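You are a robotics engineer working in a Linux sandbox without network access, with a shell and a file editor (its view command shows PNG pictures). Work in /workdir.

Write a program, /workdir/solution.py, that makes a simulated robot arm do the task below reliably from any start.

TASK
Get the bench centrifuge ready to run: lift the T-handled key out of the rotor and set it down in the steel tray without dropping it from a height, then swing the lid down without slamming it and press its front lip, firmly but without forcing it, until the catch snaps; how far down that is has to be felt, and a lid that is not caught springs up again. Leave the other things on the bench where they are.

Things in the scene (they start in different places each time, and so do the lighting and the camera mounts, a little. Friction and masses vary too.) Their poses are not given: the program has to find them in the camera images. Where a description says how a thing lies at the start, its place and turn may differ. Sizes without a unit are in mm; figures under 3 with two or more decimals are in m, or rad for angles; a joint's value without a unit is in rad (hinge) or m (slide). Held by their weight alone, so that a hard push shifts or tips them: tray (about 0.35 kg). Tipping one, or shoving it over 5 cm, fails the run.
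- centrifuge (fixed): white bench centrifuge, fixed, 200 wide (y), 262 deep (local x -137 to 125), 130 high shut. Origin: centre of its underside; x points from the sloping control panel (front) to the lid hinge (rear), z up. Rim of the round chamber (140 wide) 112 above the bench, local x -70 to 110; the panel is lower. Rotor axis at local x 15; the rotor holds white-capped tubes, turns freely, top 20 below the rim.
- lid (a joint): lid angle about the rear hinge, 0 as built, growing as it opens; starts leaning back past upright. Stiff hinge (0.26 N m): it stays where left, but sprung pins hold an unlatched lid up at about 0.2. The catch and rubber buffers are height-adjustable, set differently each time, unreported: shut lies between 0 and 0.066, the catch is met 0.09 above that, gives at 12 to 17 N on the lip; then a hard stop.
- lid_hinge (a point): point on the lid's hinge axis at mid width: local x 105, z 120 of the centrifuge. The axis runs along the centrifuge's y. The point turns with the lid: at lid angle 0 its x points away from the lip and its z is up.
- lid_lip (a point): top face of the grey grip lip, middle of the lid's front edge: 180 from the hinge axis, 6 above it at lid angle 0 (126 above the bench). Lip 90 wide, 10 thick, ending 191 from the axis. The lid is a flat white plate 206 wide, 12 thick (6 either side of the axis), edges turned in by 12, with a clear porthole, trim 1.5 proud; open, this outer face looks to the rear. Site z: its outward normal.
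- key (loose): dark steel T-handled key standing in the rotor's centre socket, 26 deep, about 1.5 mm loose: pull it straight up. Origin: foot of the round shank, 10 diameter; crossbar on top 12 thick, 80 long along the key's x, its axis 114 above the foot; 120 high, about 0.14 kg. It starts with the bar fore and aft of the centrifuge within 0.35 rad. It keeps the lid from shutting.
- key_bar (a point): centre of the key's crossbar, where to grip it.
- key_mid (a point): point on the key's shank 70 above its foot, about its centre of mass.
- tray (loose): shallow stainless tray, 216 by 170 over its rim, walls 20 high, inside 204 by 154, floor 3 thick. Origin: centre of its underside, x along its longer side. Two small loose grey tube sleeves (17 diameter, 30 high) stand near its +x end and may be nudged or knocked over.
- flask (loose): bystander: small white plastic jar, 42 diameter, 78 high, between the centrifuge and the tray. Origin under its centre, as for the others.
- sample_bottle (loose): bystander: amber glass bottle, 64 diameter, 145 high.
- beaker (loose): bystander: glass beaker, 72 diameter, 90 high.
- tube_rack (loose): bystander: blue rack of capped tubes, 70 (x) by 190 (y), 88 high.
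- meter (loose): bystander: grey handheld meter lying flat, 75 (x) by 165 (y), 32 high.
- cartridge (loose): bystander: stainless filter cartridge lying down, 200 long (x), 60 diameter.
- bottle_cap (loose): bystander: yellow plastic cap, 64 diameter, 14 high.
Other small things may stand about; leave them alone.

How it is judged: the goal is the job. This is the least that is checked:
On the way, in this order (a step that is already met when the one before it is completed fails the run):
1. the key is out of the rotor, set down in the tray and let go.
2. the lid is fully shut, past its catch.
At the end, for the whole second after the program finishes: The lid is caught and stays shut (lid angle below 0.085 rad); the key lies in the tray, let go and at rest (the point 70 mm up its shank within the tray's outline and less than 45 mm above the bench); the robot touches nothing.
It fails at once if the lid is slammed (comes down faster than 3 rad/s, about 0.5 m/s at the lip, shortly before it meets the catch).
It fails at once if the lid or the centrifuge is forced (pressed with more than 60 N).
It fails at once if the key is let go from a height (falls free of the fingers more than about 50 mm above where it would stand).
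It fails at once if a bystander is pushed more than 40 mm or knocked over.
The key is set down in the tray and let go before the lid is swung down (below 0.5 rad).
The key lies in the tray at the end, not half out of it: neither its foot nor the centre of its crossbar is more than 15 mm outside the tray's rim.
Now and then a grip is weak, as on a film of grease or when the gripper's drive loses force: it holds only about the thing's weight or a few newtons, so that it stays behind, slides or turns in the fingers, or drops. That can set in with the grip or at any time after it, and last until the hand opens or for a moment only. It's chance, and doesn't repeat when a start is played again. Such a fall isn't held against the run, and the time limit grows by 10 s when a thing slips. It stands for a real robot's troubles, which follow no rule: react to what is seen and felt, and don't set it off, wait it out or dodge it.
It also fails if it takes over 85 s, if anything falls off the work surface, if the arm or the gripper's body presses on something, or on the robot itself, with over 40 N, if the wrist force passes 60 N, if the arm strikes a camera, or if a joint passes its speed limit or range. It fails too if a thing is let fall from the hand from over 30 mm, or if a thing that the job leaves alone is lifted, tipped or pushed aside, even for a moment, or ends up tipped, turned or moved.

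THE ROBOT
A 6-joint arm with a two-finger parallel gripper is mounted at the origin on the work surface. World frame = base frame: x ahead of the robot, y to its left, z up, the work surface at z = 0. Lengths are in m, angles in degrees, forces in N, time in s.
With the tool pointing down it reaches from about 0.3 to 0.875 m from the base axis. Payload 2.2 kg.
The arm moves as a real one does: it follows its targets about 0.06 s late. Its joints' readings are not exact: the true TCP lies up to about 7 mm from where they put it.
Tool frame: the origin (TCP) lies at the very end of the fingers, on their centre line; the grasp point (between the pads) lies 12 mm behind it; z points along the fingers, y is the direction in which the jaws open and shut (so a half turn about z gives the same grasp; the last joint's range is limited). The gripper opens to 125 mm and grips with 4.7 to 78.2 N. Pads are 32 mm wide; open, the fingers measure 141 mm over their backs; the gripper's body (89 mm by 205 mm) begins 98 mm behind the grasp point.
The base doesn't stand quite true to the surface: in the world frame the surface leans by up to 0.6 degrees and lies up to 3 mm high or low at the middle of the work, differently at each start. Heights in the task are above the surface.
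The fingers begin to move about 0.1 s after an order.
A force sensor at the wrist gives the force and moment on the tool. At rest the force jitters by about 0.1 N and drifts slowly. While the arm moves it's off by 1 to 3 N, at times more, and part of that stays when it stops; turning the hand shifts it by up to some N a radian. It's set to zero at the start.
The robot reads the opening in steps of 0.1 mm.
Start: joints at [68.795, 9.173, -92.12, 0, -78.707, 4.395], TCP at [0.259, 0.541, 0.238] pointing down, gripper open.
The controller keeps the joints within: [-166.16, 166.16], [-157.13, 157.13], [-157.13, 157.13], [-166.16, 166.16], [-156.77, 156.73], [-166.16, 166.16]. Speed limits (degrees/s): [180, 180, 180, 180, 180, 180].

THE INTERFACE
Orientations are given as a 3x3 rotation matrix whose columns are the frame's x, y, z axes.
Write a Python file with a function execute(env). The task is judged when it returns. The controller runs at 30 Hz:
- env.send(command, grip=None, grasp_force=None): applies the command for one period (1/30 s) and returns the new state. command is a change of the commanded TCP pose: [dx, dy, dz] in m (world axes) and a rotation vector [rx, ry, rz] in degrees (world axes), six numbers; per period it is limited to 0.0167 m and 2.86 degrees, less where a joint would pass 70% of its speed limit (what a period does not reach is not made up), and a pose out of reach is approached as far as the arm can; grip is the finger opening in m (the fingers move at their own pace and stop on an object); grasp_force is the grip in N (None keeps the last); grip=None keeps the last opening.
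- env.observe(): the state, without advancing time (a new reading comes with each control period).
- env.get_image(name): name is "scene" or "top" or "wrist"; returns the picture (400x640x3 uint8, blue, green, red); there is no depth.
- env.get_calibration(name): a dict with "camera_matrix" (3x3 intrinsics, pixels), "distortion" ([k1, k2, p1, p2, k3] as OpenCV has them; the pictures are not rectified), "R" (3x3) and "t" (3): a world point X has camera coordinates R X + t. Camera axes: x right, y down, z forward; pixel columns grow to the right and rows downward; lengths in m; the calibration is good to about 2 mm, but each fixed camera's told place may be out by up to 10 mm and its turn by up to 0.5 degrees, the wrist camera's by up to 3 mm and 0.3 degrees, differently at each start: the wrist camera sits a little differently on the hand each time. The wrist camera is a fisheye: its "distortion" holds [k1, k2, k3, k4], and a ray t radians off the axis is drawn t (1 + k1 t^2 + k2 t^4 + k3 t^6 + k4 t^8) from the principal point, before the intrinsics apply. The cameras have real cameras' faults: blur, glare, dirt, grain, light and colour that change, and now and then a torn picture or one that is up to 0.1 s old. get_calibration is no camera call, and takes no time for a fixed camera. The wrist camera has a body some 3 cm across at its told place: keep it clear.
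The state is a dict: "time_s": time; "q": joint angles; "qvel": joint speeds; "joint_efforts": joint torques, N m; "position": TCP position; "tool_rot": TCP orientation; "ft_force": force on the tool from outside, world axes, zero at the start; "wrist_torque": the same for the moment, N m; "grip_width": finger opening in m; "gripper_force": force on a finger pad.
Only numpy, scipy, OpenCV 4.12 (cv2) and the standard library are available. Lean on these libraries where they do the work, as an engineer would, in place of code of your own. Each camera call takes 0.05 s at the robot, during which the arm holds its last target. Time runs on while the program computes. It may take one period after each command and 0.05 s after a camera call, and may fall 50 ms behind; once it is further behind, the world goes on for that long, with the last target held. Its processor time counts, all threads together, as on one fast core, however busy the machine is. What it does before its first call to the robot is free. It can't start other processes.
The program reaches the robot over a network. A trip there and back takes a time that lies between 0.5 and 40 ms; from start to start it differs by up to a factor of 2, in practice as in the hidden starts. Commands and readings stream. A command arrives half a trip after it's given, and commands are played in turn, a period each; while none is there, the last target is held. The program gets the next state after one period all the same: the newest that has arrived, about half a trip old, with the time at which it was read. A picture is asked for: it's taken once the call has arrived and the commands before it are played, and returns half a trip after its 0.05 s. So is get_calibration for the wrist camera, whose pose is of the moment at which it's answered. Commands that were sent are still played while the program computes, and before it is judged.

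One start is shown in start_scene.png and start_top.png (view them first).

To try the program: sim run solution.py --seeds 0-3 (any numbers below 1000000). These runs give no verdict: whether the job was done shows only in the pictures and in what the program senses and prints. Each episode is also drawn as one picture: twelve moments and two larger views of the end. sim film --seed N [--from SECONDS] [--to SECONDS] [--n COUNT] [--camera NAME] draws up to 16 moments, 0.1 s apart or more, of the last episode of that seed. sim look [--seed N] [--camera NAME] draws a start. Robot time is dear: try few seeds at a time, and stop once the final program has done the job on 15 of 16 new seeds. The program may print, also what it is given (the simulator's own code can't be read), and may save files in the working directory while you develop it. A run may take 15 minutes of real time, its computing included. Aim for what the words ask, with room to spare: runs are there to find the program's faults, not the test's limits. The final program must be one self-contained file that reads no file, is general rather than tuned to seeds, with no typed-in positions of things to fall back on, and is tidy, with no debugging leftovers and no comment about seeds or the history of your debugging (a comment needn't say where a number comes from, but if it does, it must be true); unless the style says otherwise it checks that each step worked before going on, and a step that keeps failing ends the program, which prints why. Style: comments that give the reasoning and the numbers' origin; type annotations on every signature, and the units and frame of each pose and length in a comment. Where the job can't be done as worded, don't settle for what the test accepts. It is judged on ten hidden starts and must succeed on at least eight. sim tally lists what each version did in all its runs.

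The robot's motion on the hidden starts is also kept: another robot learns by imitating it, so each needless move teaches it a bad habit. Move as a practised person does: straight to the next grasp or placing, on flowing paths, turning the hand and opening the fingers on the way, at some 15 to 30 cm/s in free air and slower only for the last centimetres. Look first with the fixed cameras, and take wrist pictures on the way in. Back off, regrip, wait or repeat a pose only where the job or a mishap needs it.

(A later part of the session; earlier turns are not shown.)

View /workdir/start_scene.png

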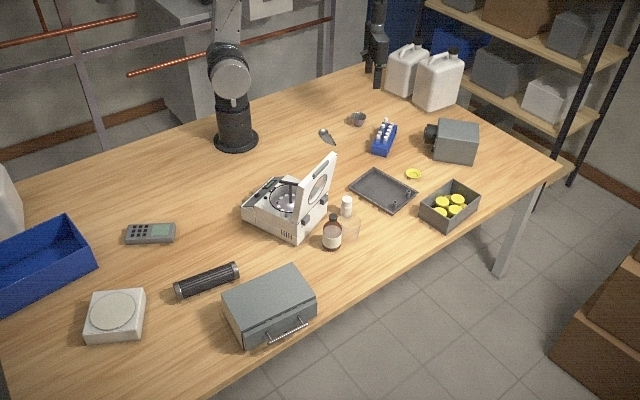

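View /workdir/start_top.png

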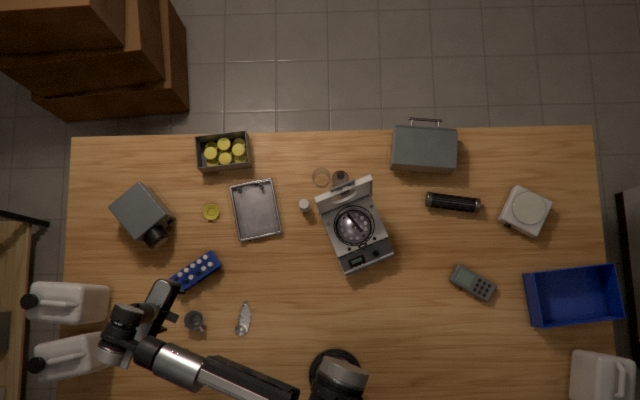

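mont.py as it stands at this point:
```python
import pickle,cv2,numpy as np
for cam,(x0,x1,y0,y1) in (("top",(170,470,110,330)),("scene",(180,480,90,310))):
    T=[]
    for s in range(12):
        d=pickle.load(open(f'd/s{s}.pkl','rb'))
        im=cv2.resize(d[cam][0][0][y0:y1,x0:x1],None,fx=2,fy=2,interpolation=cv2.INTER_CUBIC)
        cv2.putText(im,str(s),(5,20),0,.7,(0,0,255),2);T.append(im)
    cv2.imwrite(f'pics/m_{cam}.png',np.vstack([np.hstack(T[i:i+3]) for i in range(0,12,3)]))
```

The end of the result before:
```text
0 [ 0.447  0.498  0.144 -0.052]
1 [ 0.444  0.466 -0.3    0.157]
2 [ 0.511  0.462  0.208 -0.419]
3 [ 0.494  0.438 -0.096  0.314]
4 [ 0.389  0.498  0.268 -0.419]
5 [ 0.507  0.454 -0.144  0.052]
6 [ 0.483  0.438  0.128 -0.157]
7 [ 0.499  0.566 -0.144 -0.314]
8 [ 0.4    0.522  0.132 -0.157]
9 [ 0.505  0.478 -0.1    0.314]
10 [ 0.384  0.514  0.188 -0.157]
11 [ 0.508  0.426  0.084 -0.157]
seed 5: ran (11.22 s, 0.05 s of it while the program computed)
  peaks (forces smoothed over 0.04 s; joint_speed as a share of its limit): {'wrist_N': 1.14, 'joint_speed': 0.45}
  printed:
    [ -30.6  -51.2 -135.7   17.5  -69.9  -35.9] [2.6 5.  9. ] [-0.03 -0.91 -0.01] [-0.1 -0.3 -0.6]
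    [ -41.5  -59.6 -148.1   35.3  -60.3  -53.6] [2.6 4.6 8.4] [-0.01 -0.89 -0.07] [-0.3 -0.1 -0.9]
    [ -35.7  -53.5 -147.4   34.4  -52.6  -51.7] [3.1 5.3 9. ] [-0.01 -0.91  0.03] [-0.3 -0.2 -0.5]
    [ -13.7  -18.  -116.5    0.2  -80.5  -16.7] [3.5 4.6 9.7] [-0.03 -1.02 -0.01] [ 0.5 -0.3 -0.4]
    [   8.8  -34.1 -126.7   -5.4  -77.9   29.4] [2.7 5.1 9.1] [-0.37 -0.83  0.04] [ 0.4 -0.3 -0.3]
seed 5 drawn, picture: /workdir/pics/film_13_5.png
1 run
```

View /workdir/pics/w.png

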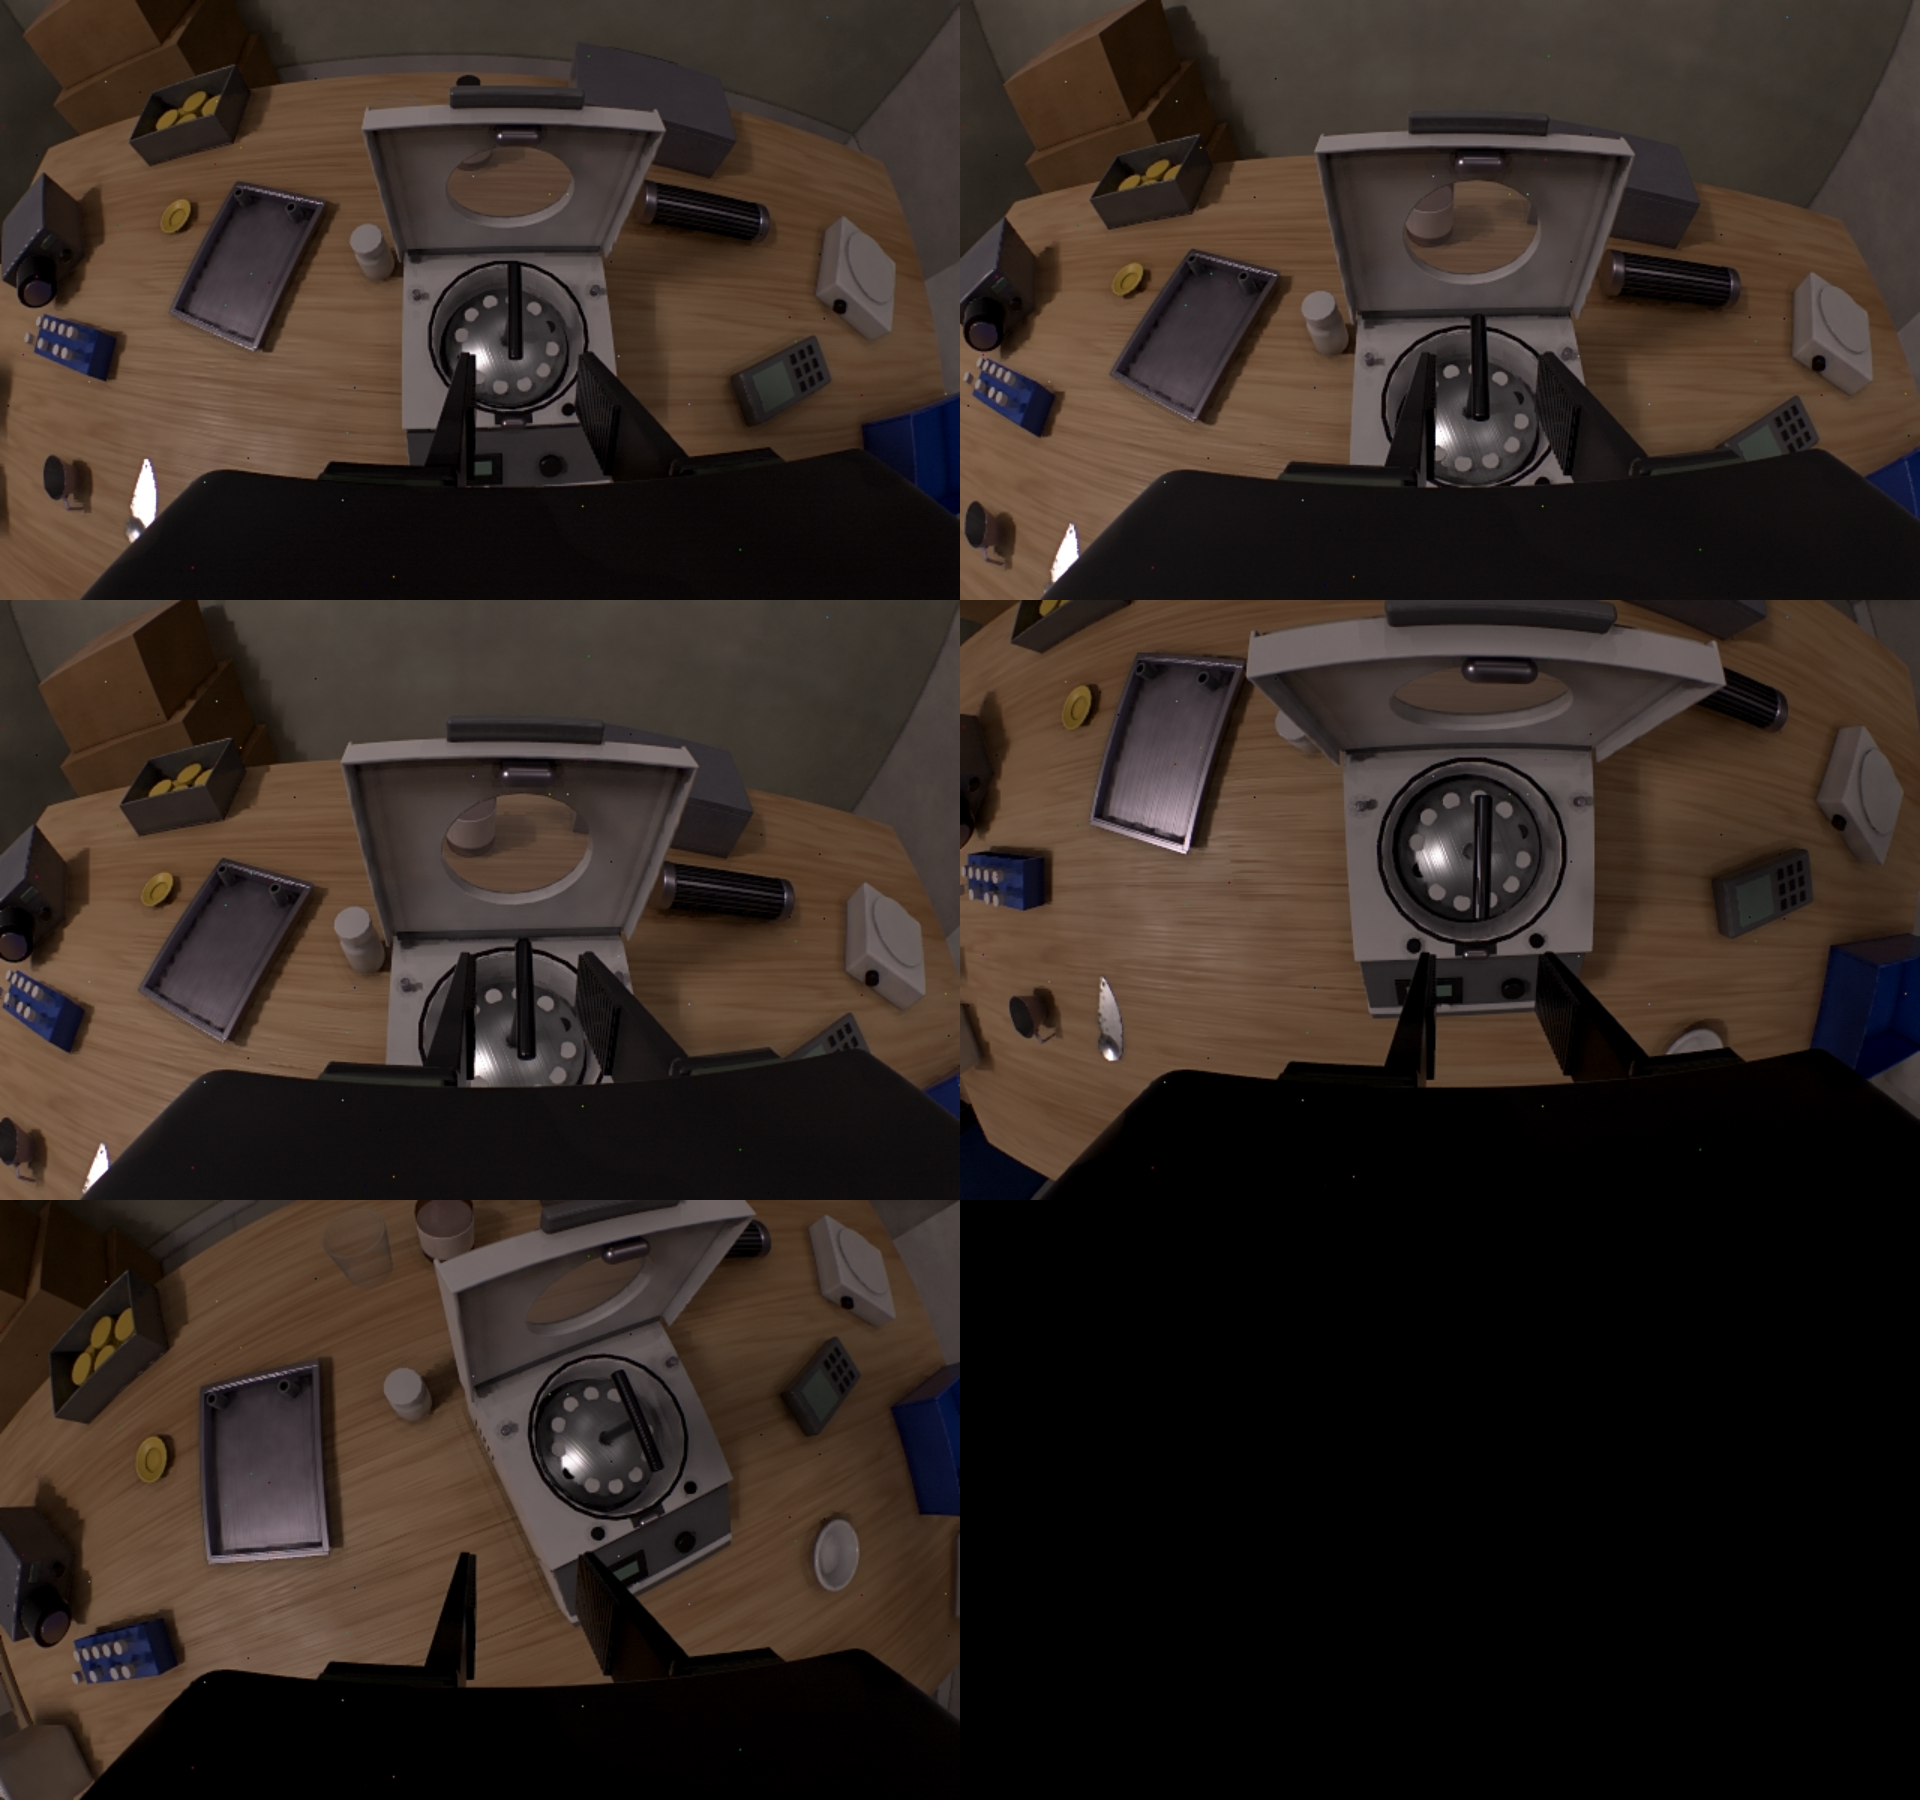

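```bash
cd /workdir; cat > kin.py <<'E'
import pickle,numpy as np,cv2
from scipy.spatial.transform import Rotation as Ro
from scipy.optimize import least_squares
np.set_printoptions(suppress=True,precision=4,linewidth=160)
d=pickle.load(open('d/e5.pkl','rb'));L=d['log']
for s,p in L[:110:5]:print(round(s['time_s'],2),(s['position']-p)*1e3,s['ft_force'])
for im,c,s in d['W']:
    print(s['tool_rot'].T@(-c['R'].T@c['t']-s['position']),Ro.from_matrix(s['tool_rot'].T@c['R'].T).as_rotvec(degrees=True))
Q=np.radians([s['q'] for s,p in L[::4]]);P=np.array([s['position'] for s,p in L[::4]]);R=np.array([s['tool_rot'] for s,p in L[::4]])
import itertools
res=[]
for sg in itertools.product([1,-1],repeat=5):
    ax=np.array([[0,0,1],[0,sg[0],0],[0,sg[1],0],[0,0,sg[2]],[0,sg[3],0],[0,0,sg[4]]])
    M=np.eye(3);Ms=[]
    for j in range(6):M=M@Ro.from_rotvec(Q[:,j:j+1]*ax[j]).as_matrix();Ms.append(M)
    E=M.transpose(0,2,1)@R;res.append((E.std(0).sum(),sg,E.mean(0),Ms))
res.sort(key=lambda r:r[0]);print([r[:3] for r in res[:2]]);Ms=res[0][3]
cols=[(0,2),(0,0),(0,1),(1,2),(1,0),(2,2),(2,0),(3,1),(4,2),(4,0)]
A=np.stack([Ms[j][:,:,k].ravel() for j,k in cols],1);x=np.linalg.lstsq(A,P.ravel())[0];print(list(zip(cols,x.round(4))),np.abs(A@x-P.ravel()).max())
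T=[]
for k in (0,3,4):
    im,c,s=d['W'][k]
    u,v=np.meshgrid(np.arange(.15,-.17,-.0005),np.arange(.15,-.15,-.0005),indexing='ij');yaw=.052
    X=np.dstack([.454+u*np.cos(yaw)-v*np.sin(yaw),-.144+u*np.sin(yaw)+v*np.cos(yaw),u*0+.112])@c['R'].T+c['t']
    uv=cv2.fisheye.projectPoints(X.reshape(-1,1,3),np.zeros(3),np.zeros(3),c['camera_matrix'],c['distortion'])[0].reshape(*u.shape,2).astype('f4')
    T.append(cv2.convertScaleAbs(cv2.remap(im,uv,None,2),alpha=1.8))
cv2.imwrite('pics/w.png',np.hstack(T))
E
python3 kin.py
```

View /workdir/pics/w.png

View /workdir/pics/film_13_5.png

```text
0.21 [-0.0764  0.1078 -0.2135] [ 0.0679 -0.3424 -0.0041]
0.38 [-0.7048  6.6365  1.5779] [-0.0798  0.8593 -0.2086]
0.54 [ 0.1629 12.8031  6.2814] [-0.0203  0.414  -0.2179]
0.71 [-0.4341 16.3079  6.7403] [ 0.3995  0.1324 -0.4323]
0.88 [-0.9983 19.3451  6.974 ] [ 0.5636  0.7967 -1.1329]
1.04 [-1.534  21.8454  7.2043] [-0.5697  0.8417  0.2241]
1.21 [-2.0149 23.8412  7.3899] [-0.6972  0.9198  0.2859]
1.38 [-2.0891 25.992   7.5838] [ 0.486  -0.5478 -0.8282]
1.54 [-2.178  27.3711  7.7709] [ 0.6618 -0.2697 -0.9352]
1.71 [-2.2895 28.031   7.8885] [-0.0947 -0.6139 -0.4207]
1.88 [-1.6432 27.5808  8.3395] [-0.2631  0.0204 -0.2094]
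2.04 [-1.4787 27.032   8.5448] [ 0.9384 -0.4343  0.7545]
2.21 [-2.1361 25.102   8.3488] [-0.3978  0.2959  0.0273]
2.38 [-2.0246 22.6244  7.8172] [-0.2039 -0.6118  0.8176]
2.54 [-2.4605 19.7701  6.8353] [ 0.5322 -0.7732 -0.1907]
2.71 [-2.2902 16.6614  6.7299] [ 0.3348 -0.3073 -0.1061]
2.88 [-1.8779 13.2313  6.6989] [-0.1693 -0.7592 -0.279 ]
3.04 [-1.246   9.2666  6.8096] [ 0.2172 -0.9022 -0.5688]
3.21 [0.8435 4.9135 7.9969] [ 0.1749 -1.1567  0.0353]
3.38 [1.9963 4.7798 8.8161] [-0.1734 -0.5562 -0.335 ]
3.62 [2.5783 4.9302 9.1073] [-0.1884 -0.2965 -0.4744]
3.78 [ 2.9782  5.1511 13.5975] [ 0.335  -0.6046  0.831 ]
[ 0.0792 -0.0228 -0.2038] [-11.3085 -11.3467  89.4709]
[ 0.0792 -0.0228 -0.2038] [-11.31   -11.3443  89.4686]
[ 0.0792 -0.0227 -0.2038] [-11.309  -11.347   89.4715]
[ 0.0792 -0.0228 -0.2038] [-11.3082 -11.3464  89.471 ]
[ 0.0792 -0.0228 -0.2038] [-11.3049 -11.3456  89.4692]
[(np.float64(1.6640213871455245e-15), (1, -1, 1, -1, 1), array([[-1., -0., -0.],
       [ 0., -1., -0.],
       [-0., -0.,  1.]])), (np.float64(0.6522264762624468), (-1, 1, -1, -1, -1), array([[ 0.9751,  0.0036, -0.072 ],
       [ 0.0087, -0.9975, -0.0105],
       [-0.0738,  0.0126, -0.9737]]))]
[((0, 2), np.float64(0.3396)), ((0, 0), np.float64(-0.0)), ((0, 1), np.float64(0.0159)), ((1, 2), np.float64(0.4041)), ((1, 0), np.float64(-0.0)), ((2, 2), np.float64(0.5444)), ((2, 0), np.float64(-0.0)), ((3, 1), np.float64(-0.0618)), ((4, 2), np.float64(0.3934)), ((4, 0), np.float64(-0.0))] 1.1102230246251565e-15
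```

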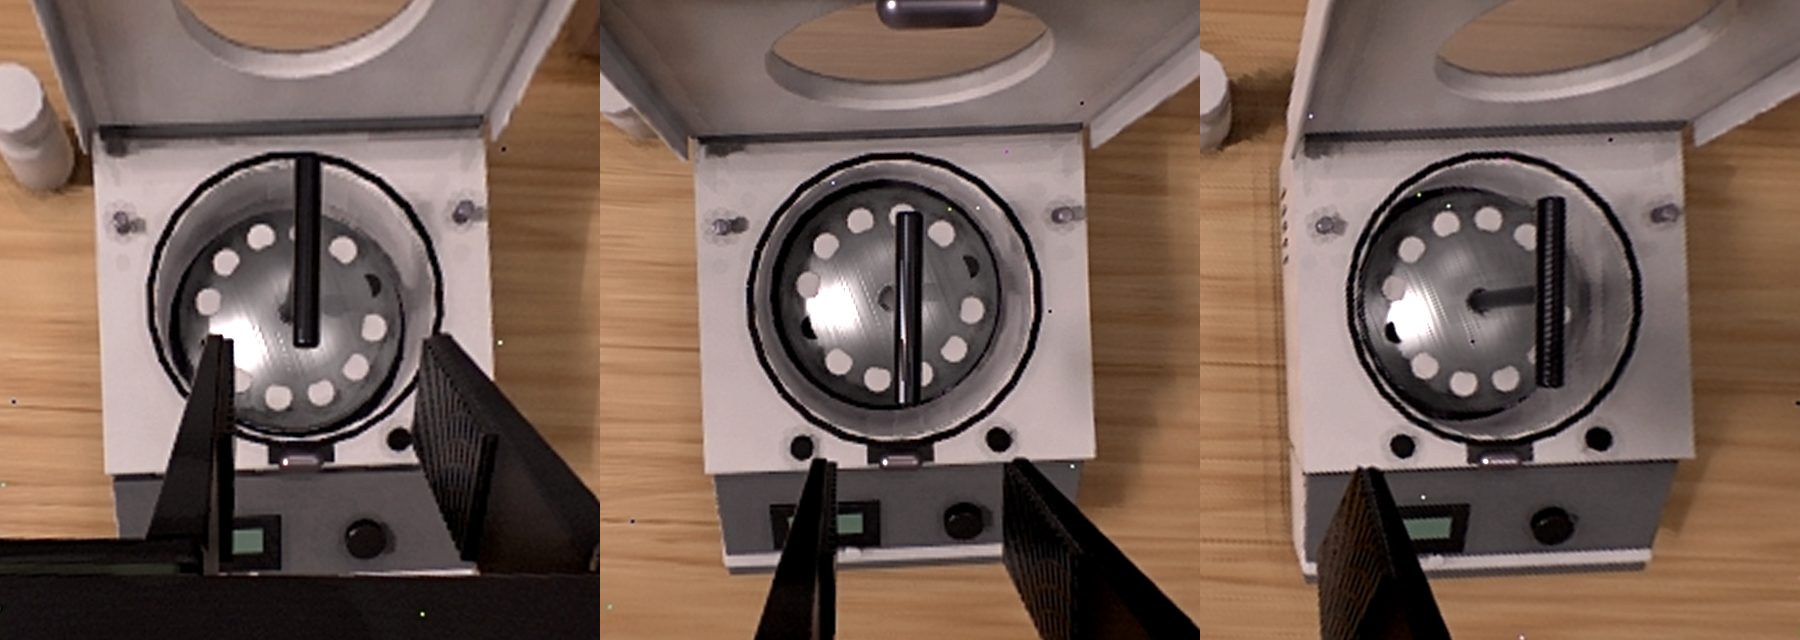

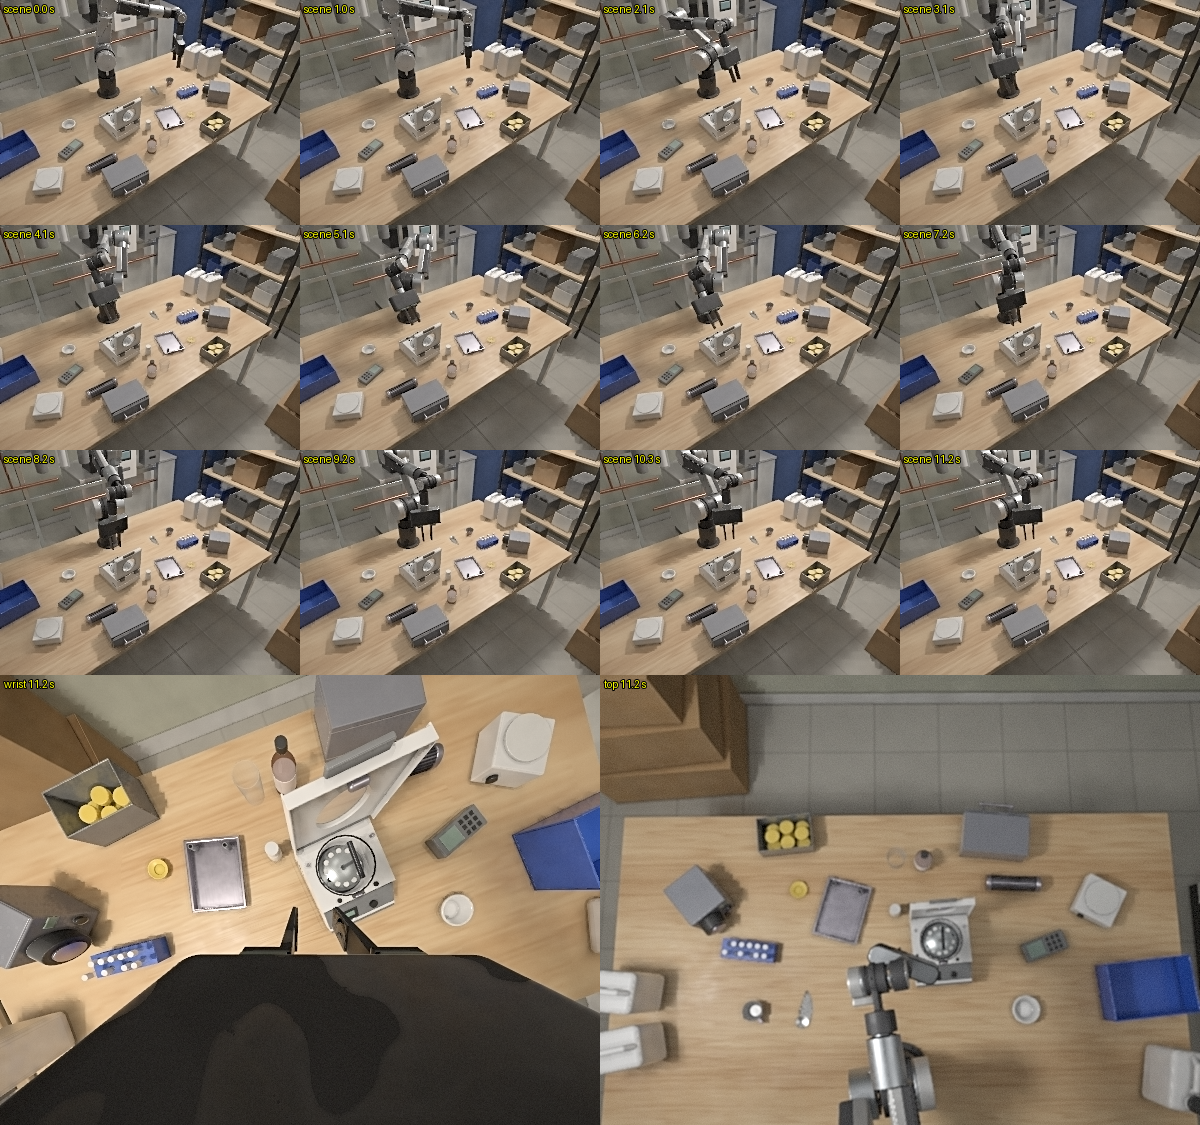

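```bash
cd /workdir; cat > meas.py <<'E'
import pickle,numpy as np,cv2
from scipy.optimize import least_squares
np.set_printoptions(suppress=True,precision=4)
W=pickle.load(open('d/e5.pkl','rb'))['W']
off=[(0,0),(960,0),(0,600),(960,600),(0,1200)]
def tri(o):
    def f(X):
        return np.concatenate([cv2.fisheye.projectPoints((W[k][1]['R']@X+W[k][1]['t']).reshape(1,1,3),np.zeros(3),np.zeros(3),W[k][1]['camera_matrix'],W[k][1]['distortion'])[0].ravel()-((np.array(p)-off[k]+.5)/1.5-.5) for k,p in o.items()])
    r=least_squares(f,[.5,-.14,.15]);d=r.x-[.4545,-.141,0];c,s=np.cos(.08),np.sin(.08)
    return np.array([c*d[0]+s*d[1]+.015,-s*d[0]+c*d[1],d[2]]),abs(r.fun).max().round(1)
for n,o in dict(skirtL={0:(363,128),1:(1316,152),2:(343,762),3:(1248,675),4:(452,1293)},skirtR={0:(665,129),1:(1634,155),2:(697,767),3:(1724,683)},
  lipL={0:(451,88),1:(1411,113),2:(449,717)},lipR={0:(583,91),1:(1548,116),2:(603,722)},lipbase={0:(451,107),1:(1410,133),2:(447,741),3:(1390,626)},
  barfar={0:(514,263),1:(1479,316),2:(523,940),3:(1483,796),4:(618,1372)},barnear={0:(515,357),1:(1481,417),2:(526,1056),4:(657,1470)}).items():
    p,e=tri(o);h=p-[.105,0,.12];print(n,p,e,np.hypot(h[0],h[2]),np.arctan2(h[2],-h[0]))
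E
python3 meas.py
python3 -c "
import pickle,cv2,numpy as np
W=pickle.load(open('d/e5.pkl','rb'))['W']
cv2.imwrite('pics/w.png',np.hstack([cv2.resize(cv2.convertScaleAbs(W[k][0][0:320,220:520],alpha=1.8),None,fx=3,fy=3,interpolation=2) for k in (0,4)]))"
```

View /workdir/pics/w.png

```text
skirtL [0.1024 0.0987 0.2915] 1.2 0.1714933006848482 1.555696341629601
skirtR [ 0.1039 -0.1028  0.2899] 1.3 0.1699378270432392 1.564437615244081
lipL [0.1264 0.0405 0.3013] 1.0 0.18255548417232648 1.6884189703074954
lipR [ 0.1247 -0.0462  0.3014] 0.9 0.1824359549984145 1.6788175811210535
lipbase [0.1148 0.0411 0.2931] 0.8 0.1733415450569894 1.627268956564161
barfar [ 0.0533 -0.0027  0.1801] 1.1 0.07932235113807913 0.860213085243527
barnear [-0.0228  0.0001  0.1764] 0.8 0.13966873956805373 0.41567557384372217
```

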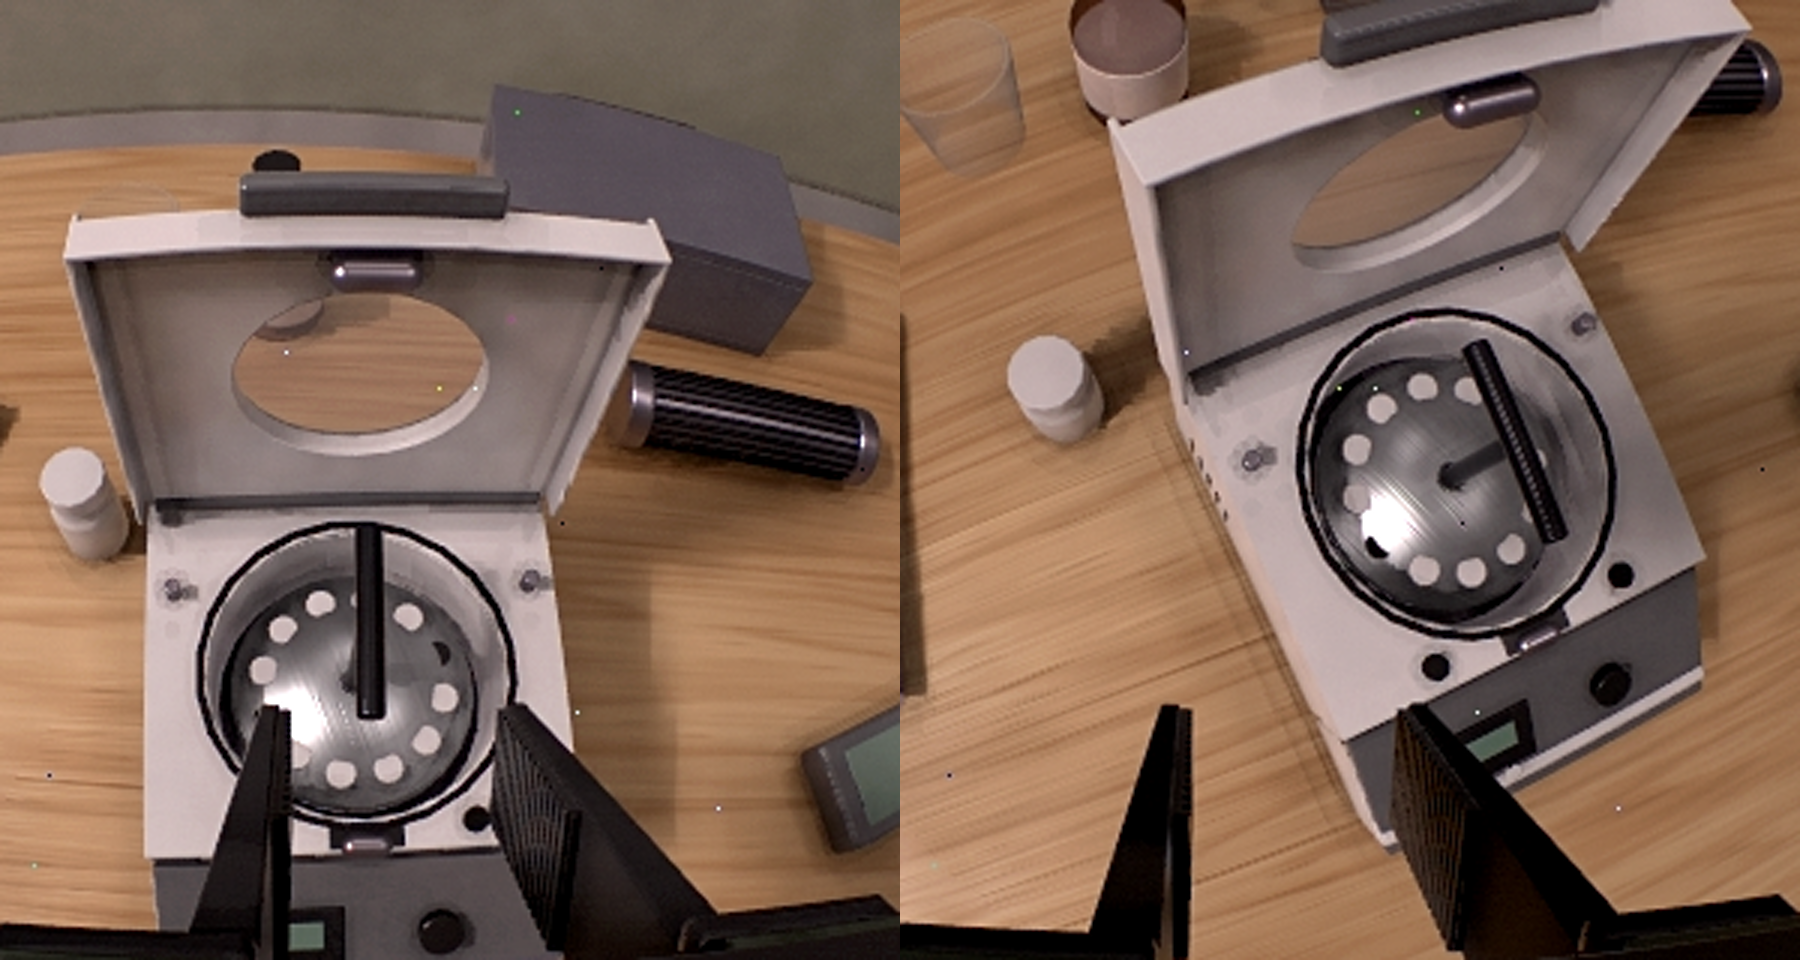

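```bash
cd /workdir; cat > p1.py <<'E'
"""Get the bench centrifuge ready: lay its key in the tray, then shut and latch its lid.

Lengths are in m, angles in rad, forces in N, times in s. Positions are in the world (base)
frame unless a comment names another. A "frame" is a 4x4 matrix that takes a thing's own
coordinates to the world's. A "pose" of the hand is [x, y, z, yaw, pitch, roll]: the TCP in the
world and the angles of hand_rotation().
"""
from __future__ import annotations

import itertools
from dataclasses import dataclass
from typing import Any, Callable, Sequence

import cv2
import numpy as np
from numpy.typing import ArrayLike
from scipy.ndimage import convolve1d
from scipy.spatial.transform import Rotation

Array = np.ndarray
Pairs = tuple[Array, Array]  # points that should look dark, each with a neighbour that looks light

UP = np.array([0.0, 0.0, 1.0])

# Centrifuge, in its own frame, from the task's description.
RIM_Z = 0.112
ROTOR_X = 0.015
DECK_FRONT_X = -0.070
HINGE = np.array([0.105, 0.0, 0.120])
SEATED_BAR = np.array([ROTOR_X, 0.0, 0.180])  # rim 112 - rotor 20 - socket 26 + key 114 mm
LID_FACE = 0.006  # outer face, from the hinge axis
LIP_MIDDLE = 0.180  # radii about the hinge axis
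LIP_END = 0.191
# Centrifuge, in its own frame, measured in wrist pictures.
GASKET_RADIUS = 0.0725  # the black ring round the chamber
DECK_HALF_WIDTH = 0.0985
LID_END = 0.174  # radius of the lid's white front face, on which the lip stands

# Key, from the task's description. Its frame here has the origin at the centre of the
# crossbar, x along the bar, and the foot on -z.
SHANK_LENGTH = 0.114
SHANK_RADIUS = 0.005
BAR_HALF = 0.040
BAR_RADIUS = 0.006
KEY_FOOT = np.array([0.0, 0.0, -SHANK_LENGTH])
KEY_MID = np.array([0.0, 0.0, -0.044])

# Tray, in its own frame, from the task's description.
TRAY_HALF = np.array([0.108, 0.085])
TRAY_INNER_HALF = np.array([0.102, 0.077])
TRAY_RIM_Z = 0.020
TRAY_FLOOR_Z = 0.003


class StepFailed(Exception):
    """A step cannot be completed; the message says why."""


# ---------------------------------------------------------------------------------- geometry

def make_frames(params: ArrayLike) -> Array:
    """Frames from rows of [x, y, z, yaw] or [x, y, z, yaw, pitch, roll] (intrinsic Z, Y, X)."""
    params = np.asarray(params, float)
    angles = np.zeros(params.shape[:-1] + (3,))
    angles[..., :params.shape[-1] - 3] = params[..., 3:]
    frames = np.zeros(params.shape[:-1] + (4, 4))
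    frames[..., :3, :3] = Rotation.from_euler("ZYX", angles).as_matrix()
    frames[..., :3, 3] = params[..., :3]
    frames[..., 3, 3] = 1.0
    return frames


def to_world(frames: Array, points: ArrayLike) -> Array:
    """World coordinates of one point, or of rows of points, given in each of the frames."""
    points = np.asarray(points, float)
    if points.ndim == 1:
        return frames[..., :3, :3] @ points + frames[..., :3, 3]
    return points @ frames[..., :3, :3].swapaxes(-1, -2) + frames[..., None, :3, 3]


def to_local(frame: Array, points: ArrayLike) -> Array:
    """Coordinates in the frame of points given in the world."""
    return (np.asarray(points) - frame[:3, 3]) @ frame[:3, :3]


def heading(vector: Array) -> float:
    """Direction of a world vector about the vertical."""
    return float(np.arctan2(vector[1], vector[0]))


def nearest_half_turn(yaw: float, near: float) -> float:
    """The yaw, give or take half turns, that lies closest to another."""
    return near + (yaw - near + np.pi / 2) % np.pi - np.pi / 2


def grid(*axes: ArrayLike) -> Array:
    """All combinations of the values given per coordinate, one per row."""
    return np.stack(np.meshgrid(*axes, indexing="ij"), -1).reshape(-1, len(axes)).astype(float)


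def join(parts: Sequence[Pairs]) -> Pairs:
    """Several sets of dark/light pairs as one."""
    return np.vstack([dark for dark, _ in parts]), np.vstack([light for _, light in parts])


def climb(score: Callable[[Array], Array], start: Array, steps: ArrayLike,
          rounds: int = 10) -> tuple[Array, float]:
    """Pattern search for the best score near the start. Each round is scored in one batch,
    which keeps the arm's wait far shorter than an optimiser's single evaluations would."""
    moves = grid(*[(0.0, -step, step) if step else 0.0 for step in np.asarray(steps)])
    best, value = start, -np.inf
    for _ in range(rounds):
        values = score(best + moves)
        index = int(values.argmax())
        best, value = best + moves[index], float(values[index])
        if index == 0:
            moves = moves / 2
    return best, value


# ------------------------------------------------------------------------------------ vision

class View:
    """One picture with its calibration. Brightness is kept as a logarithm, so that differences
    are contrasts and do not depend on the exposure or the colour of the light."""

    def __init__(self, image: Array, calibration: dict[str, Array]) -> None:
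        self.calibration = calibration
        self.fisheye = len(calibration["distortion"]) == 4
        self.position = -calibration["R"].T @ calibration["t"]
        # The blur and the offset of 8 grey levels keep grain from counting as contrast.
        smooth = cv2.GaussianBlur(image.astype(np.float32), (0, 0), 0.7) + 8.0
        self.grey = cv2.log(cv2.cvtColor(smooth, cv2.COLOR_BGR2GRAY))
        self.blue = cv2.log(smooth[..., 0])  # wood is dark in blue, white paint is not
        self.coolness = self.blue - cv2.log(smooth[..., 2])  # high on steel, low on wood

    def plane(self, layer: Array, frame: Array, half_cells: int, cell: float) -> Array:
        """The layer redrawn on the frame's xy plane as a square of cells (m) round its origin;
        columns run along x and rows along y."""
        c = self.calibration
        plane_to_camera = c["R"] @ frame[:3, [0, 1, 3]] + np.outer(c["t"], UP)
        cells = np.array([[1 / cell, 0, half_cells], [0, 1 / cell, half_cells], [0, 0, 1]])
        maps = (cv2.fisheye if self.fisheye else cv2).initUndistortRectifyMap(
            c["camera_matrix"], c["distortion"], np.linalg.inv(plane_to_camera), cells,
            (2 * half_cells + 1,) * 2, cv2.CV_32FC1)
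        return cv2.remap(layer, *maps, cv2.INTER_LINEAR, borderMode=cv2.BORDER_REPLICATE)

    def pixels(self, points: Array) -> Array:
        """Where the wrist camera draws world points, as (column, row)."""
        c = self.calibration
        rays = points.reshape(1, -1, 3) @ c["R"].T + c["t"]
        flat = (rays[..., :2] / np.maximum(rays[..., 2:], 1e-3)).astype(np.float32)
        drawn = cv2.fisheye.distortPoints(flat, c["camera_matrix"], c["distortion"])
        return drawn.reshape(points.shape[:-1] + (2,))

    def sample(self, layer: Array, points: Array) -> Array:
        """A wrist picture's layer at world points, shaped (candidates, points, 3)."""
        return cv2.remap(layer, self.pixels(points), None, cv2.INTER_LINEAR,
                         borderMode=cv2.BORDER_REPLICATE)

    def contrast(self, frames: Array, pairs: Pairs) -> Array:
        """How well the pairs show in a wrist picture when placed in each frame, -1 to 1. Each
        pair saturates, so that glare or a finger over some cannot outvote the rest."""
        dark, light = (self.sample(self.blue, to_world(frames, points)) for points in pairs)
        return np.tanh((light - dark) / 0.6).mean(axis=1)


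# The fixed cameras search a square of the bench that covers the arm's reach ahead of it.
SEARCH_CENTRE = (0.55, 0.0)
SEARCH_CELL = 0.005
SEARCH_CELLS = 130  # either side of the centre


def search_peak(scores: Sequence[Array], frames: Array) -> tuple[Array, float]:
    """The frame of the best cell in score maps centred on the frames, and its score."""
    stack = np.array(scores)
    index, row, column = np.unravel_index(stack.argmax(), stack.shape)
    offset = (np.array([column, row]) - (np.array(stack.shape[:0:-1]) - 1) / 2) * SEARCH_CELL
    return frames[index] @ make_frames([*offset, 0.0, 0.0]), float(stack.max())


def spot_centrifuge(top: View) -> Array | None:
    """The centrifuge's frame as the top camera sees it (good to about 25 mm), from the pattern
    of grey rotor, black gasket, white deck and dark panel. Its panel must face the arm within
    60 degrees for the arm to work it, so only those turns are tried."""
    x, y = np.meshgrid(np.arange(-27, 16) * SEARCH_CELL, np.arange(-18, 19) * SEARCH_CELL)
    radius = np.hypot(x, y)  # from the rotor's axis
    pattern = np.select([x < DECK_FRONT_X - ROTOR_X, radius < 0.058, radius < 0.076],
                        [0.3, 0.5, 0.1], 1.0).astype(np.float32)
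    frames = make_frames(grid(*SEARCH_CENTRE, RIM_Z, np.radians(np.arange(-60, 61, 5))))
    frame, score = search_peak(
        [cv2.matchTemplate(top.plane(top.blue, f, SEARCH_CELLS, SEARCH_CELL), pattern,
                           cv2.TM_CCOEFF_NORMED) for f in frames], frames)
    print("DBG spot", round(score, 2))
    return frame @ make_frames([-x.mean() - ROTOR_X, 0.0, -RIM_Z, 0.0]) if score > 0.5 else None


def outline_scores(coolness: Array) -> Array:
    """For each cell of a plane at rim height, how well a tray centred there would show: steel
    inside and wood outside each of its four sides. The mean is geometric, so all must show."""
    half_x, half_y = np.round(TRAY_HALF / SEARCH_CELL).astype(int)
    step = np.array([-1, -1, 0, 1, 1], np.float32) / 2
    along_x, along_y = (np.full(2 * n - 1, 1 / (2 * n - 1), np.float32) for n in (half_x, half_y))
    one = np.ones(1, np.float32)
    rise_x = cv2.sepFilter2D(np.tanh(cv2.sepFilter2D(coolness, -1, step, one) / 0.3), -1, one, along_y)
    rise_y = cv2.sepFilter2D(np.tanh(cv2.sepFilter2D(coolness, -1, one, step) / 0.3), -1, along_x, one)
    sides = [np.roll(rise_x, half_x, 1), -np.roll(rise_x, -half_x, 1),
             np.roll(rise_y, half_y, 0), -np.roll(rise_y, -half_y, 0)]
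    return np.sqrt(np.sqrt(np.maximum(sides, 0.02).prod(axis=0)))


def spot_tray(top: View, scene: View) -> Array | None:
    """The tray's frame as the top camera sees it, x pointing away from the arm. From above a
    grey box looks much the same; only a shallow thing keeps that outline in the slanting view."""
    frames = make_frames(grid(*SEARCH_CENTRE, TRAY_RIM_Z, np.radians(np.arange(-90, 90, 5))))
    slack = np.ones((11, 11), np.uint8)  # the two cameras may disagree by some 25 mm
    scores = []
    for frame in frames:
        above, slanting = (outline_scores(view.plane(view.coolness, frame, SEARCH_CELLS, SEARCH_CELL))
                           for view in (top, scene))
        scores.append(np.sqrt(above * cv2.dilate(slanting, slack)))
    frame, score = search_peak(scores, frames)
    S = np.array(scores)  # DBG
    for s, f in zip(S, frames):  # DBG
        cv2.circle(s, tuple(int(v) for v in to_local(f, frame[:3, 3])[:2] / SEARCH_CELL + SEARCH_CELLS), 12, 0, -1)  # DBG
    print("DBG tray", round(score, 2), "second", S.max().round(2))
    yaw = nearest_half_turn(heading(frame[:3, 0]), heading(frame[:3, 3]))
    return make_frames([*frame[:2, 3], 0.0, yaw]) if score > 0.35 else None


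def deck_pairs() -> Pairs:
    """The gasket and the deck's front and side edges, in the centrifuge's frame."""
    turns = np.linspace(0.0, 2 * np.pi, 32, endpoint=False)
    outward = np.c_[np.cos(turns), np.sin(turns), np.zeros_like(turns)]
    gasket = [ROTOR_X, 0.0, RIM_Z] + GASKET_RADIUS * outward
    front = grid(DECK_FRONT_X, np.linspace(-0.09, 0.09, 16), RIM_Z)
    sides = grid(np.linspace(-0.06, 0.09, 12), (-DECK_HALF_WIDTH, DECK_HALF_WIDTH), RIM_Z)
    ahead, aside = np.array([-0.0015, 0.0, 0.0]), np.sign(sides) * [0.0, 0.0015, 0.0]
    return join([(gasket, gasket + 0.004 * outward), (gasket, gasket - 0.004 * outward),
                 (front + ahead, front - ahead), (sides + aside, sides - aside)])


def fit_centrifuge(wrist: View, rough: Array) -> Array | None:
    """The centrifuge's frame as the wrist camera sees it. Its height is fitted too, which takes
    up the bench's offset and the arm's own error."""
    dark, light = deck_pairs()
    shifts = np.arange(-0.036, 0.037, 0.003)
    starts = grid(shifts, shifts, 0.0, 0.0)
    coarse = wrist.contrast(rough @ make_frames(starts), (dark[::2], light[::2]))
    params, score = max((climb(lambda p: wrist.contrast(rough @ make_frames(p), (dark, light)),
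                               start, [0.0015, 0.0015, 0.004, 0.025])
                         for start in starts[np.argsort(coarse)[-2:]]), key=lambda fit: fit[1])
    print("DBG fit", params.round(4), round(score, 2))
    return rough @ make_frames(params) if score > 0.35 else None


def lid_frames(centrifuge: Array, angles: ArrayLike) -> Array:
    """The lid's frames at these angles: origin on the hinge, lip on -x, outer face towards z."""
    return centrifuge @ make_frames(grid(*HINGE, 0.0, angles, 0.0))


def fit_open_lid(wrist: View, centrifuge: Array) -> float | None:
    """The open lid's angle, from its white front face: lighter than the lip that stands on it,
    than what lies beyond and beside it, and than the lid's shaded inside."""
    face = grid(-LID_END, np.linspace(-0.095, 0.095, 20), -0.011)  # lid frame
    under_lip = grid(-LID_END, np.linspace(-0.04, 0.04, 20), -0.011)
    ends = grid(-LID_END, (-0.097, 0.097), np.linspace(-0.014, 0.002, 5))
    pairs = join([(under_lip + [-0.008, 0.0, 0.007], under_lip),
                  (face + [0.0, 0.0, -0.011], face), (face + [0.0, 0.0, 0.022], face),
                  (ends * [1.0, 1.12, 1.0], ends)])
    angles = np.arange(1.4, 2.3, 0.01)
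    scores = wrist.contrast(lid_frames(centrifuge, angles), pairs)
    print("DBG lid", angles[scores.argmax()].round(2), scores.max().round(2), scores[abs(angles - angles[scores.argmax()]) > .12].max().round(2))
    return float(angles[scores.argmax()]) if scores.max() > 0.2 else None


def rod_contrast(wrist: View, starts: Array, ends: Array, radius: float, count: int) -> Array:
    """How well dark rods between rows of world points show against both flanks, -1 to 1."""
    axis = starts[:, None] + np.linspace(0, 1, count)[:, None] * (ends - starts)[:, None]
    across = np.cross(ends - starts, starts - wrist.position)
    across *= radius / np.maximum(np.linalg.norm(across, axis=1, keepdims=True), 1e-9)
    # Sampled near its edges, since a highlight often runs along a rod's middle.
    left, left_edge, right_edge, right = (wrist.sample(wrist.grey, axis + share * across[:, None])
                                          for share in (-1.5, -0.6, 0.6, 1.5))
    flanks = np.tanh(np.array([left - left_edge, right - right_edge]) / 0.5)
    return (flanks.min(axis=0) * 0.75 + flanks.max(axis=0) * 0.25).mean(axis=1)


def fit_seated_key(wrist: View, centrifuge: Array) -> Array | None:
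    """The frame of the key standing in the rotor, where it may lean by a few mm at the bar."""
    def score(params: Array) -> Array:
        ends = to_world(centrifuge @ make_frames(params), grid((-0.037, 0.037), 0.0, 0.0))
        return rod_contrast(wrist, ends[:, 0], ends[:, 1], BAR_RADIUS, 16)

    starts = grid(ROTOR_X, np.arange(-0.008, 0.009, 0.002), SEATED_BAR[2], np.arange(-0.9, 0.9, 0.04))
    params, value = climb(score, starts[score(starts).argmax()], [0.0, 0.001, 0.0, 0.02], 5)
    print("DBG bar", params.round(4), round(value, 2))
    return centrifuge @ make_frames(params) if value > 0.35 else None
E
cat > t1.py <<'E'
from p1 import *
import pickle,time
cv2.setNumThreads(1)
for s in range(12):
    d=pickle.load(open(f'd/s{s}.pkl','rb'));t=time.process_time()
    T,S=[View(d[n][0][0],d[n][1]) for n in('top','scene')];c=spot_centrifuge(T);t1=time.process_time();r=spot_tray(T,S)
    print(s,[(f[:2,3].round(3),round(heading(f[:3,0]),2)) for f in(c,r) if f is not None],round(t1-t,2),round(time.process_time()-t1,2))
d=pickle.load(open('d/e5.pkl','rb'));c0=spot_centrifuge(View(d['top'][0][0],d['top'][1]))
for im,cal,s in d['W']:
    t=time.process_time();w=View(im,cal);c=fit_centrifuge(w,c0);fit_open_lid(w,c);fit_seated_key(w,c);print(time.process_time()-t)
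E
OMP_NUM_THREADS=1 python3 t1.py | paste - - -
```

```text
DBG spot 0.63	DBG tray 0.7 second 0.3	0 [(array([0.483, 0.146]), -0.09), (array([ 0.627, -0.189]), 0.09)] 0.07 0.14
DBG spot 0.63	DBG tray 0.68 second 0.28	1 [(array([ 0.451, -0.302]), 0.17), (array([0.6  , 0.337]), -0.09)] 0.05 0.11
DBG spot 0.71	DBG tray 0.79 second 0.27	2 [(array([0.446, 0.214]), -0.44), (array([ 0.513, -0.254]), -0.26)] 0.05 0.12
DBG spot 0.64	DBG tray 0.59 second 0.29	3 [(array([ 0.428, -0.103]), 0.35), (array([0.566, 0.236]), -0.17)] 0.05 0.13
DBG spot 0.52	DBG tray 0.73 second 0.27	4 [(array([0.484, 0.273]), -0.44), (array([ 0.489, -0.116]), -0.17)] 0.05 0.12
DBG spot 0.69	DBG tray 0.66 second 0.28	5 [(array([ 0.437, -0.145]), 0.09), (array([0.575, 0.211]), -0.26)] 0.05 0.11
DBG spot 0.63	DBG tray 0.65 second 0.29	6 [(array([0.421, 0.127]), -0.09), (array([ 0.518, -0.188]), -0.09)] 0.05 0.11
DBG spot 0.64	DBG tray 0.7 second 0.33	7 [(array([ 0.548, -0.138]), -0.35), (array([0.644, 0.245]), 0.17)] 0.05 0.11
DBG spot 0.59	DBG tray 0.65 second 0.29	8 [(array([0.508, 0.134]), -0.17), (array([ 0.433, -0.246]), -0.09)] 0.05 0.12
DBG spot 0.7	DBG tray 0.73 second 0.29	9 [(array([ 0.464, -0.106]), 0.26), (array([0.576, 0.214]), 0.26)] 0.04 0.11
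DBG spot 0.65	DBG tray 0.81 second 0.28	10 [(array([0.498, 0.192]), -0.17), (array([ 0.534, -0.226]), 0.17)] 0.04 0.1
DBG spot 0.69	DBG tray 0.66 second 0.26	11 [(array([0.413, 0.085]), -0.17), (array([ 0.483, -0.262]), -0.17)] 0.05 0.11
DBG spot 0.69	DBG fit [ 0.0024  0.003  -0.002  -0.0141] 0.76	DBG lid 1.64 0.91 0.28
DBG bar [ 0.015  -0.0008  0.18   -0.055 ] 0.97	0.03101295999999998	DBG fit [ 0.0018  0.0028 -0.0012 -0.0156] 0.5
DBG lid 1.63 0.92 0.28	DBG bar [ 0.015  -0.0005  0.18   -0.055 ] 0.97	0.030711580000000183
DBG fit [ 0.0023  0.0007 -0.0005  0.0281] 0.35		
Traceback (most recent call last):
  File "/workdir/t1.py", line 10, in <module>
    t=time.process_time();w=View(im,cal);c=fit_centrifuge(w,c0);fit_open_lid(w,c);fit_seated_key(w,c);print(time.process_time()-t)
                                                                ~~~~~~~~~~~~^^^^^
  File "/workdir/p1.py", line 272, in fit_open_lid
    scores = wrist.contrast(lid_frames(centrifuge, angles), pairs)
                            ~~~~~~~~~~^^^^^^^^^^^^^^^^^^^^
  File "/workdir/p1.py", line 259, in lid_frames
    return centrifuge @ make_frames(grid(*HINGE, 0.0, angles, 0.0))
           ~~~~~~~~~~~^~~~~~~~~~~~~~~~~~~~~~~~~~~~~~~~~~~~~~~~~~~~~
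ValueError: matmul: Input operand 0 does not have enough dimensions (has 0, gufunc core with signature (n?,k),(k,m?)->(n?,m?) requires 1)
```

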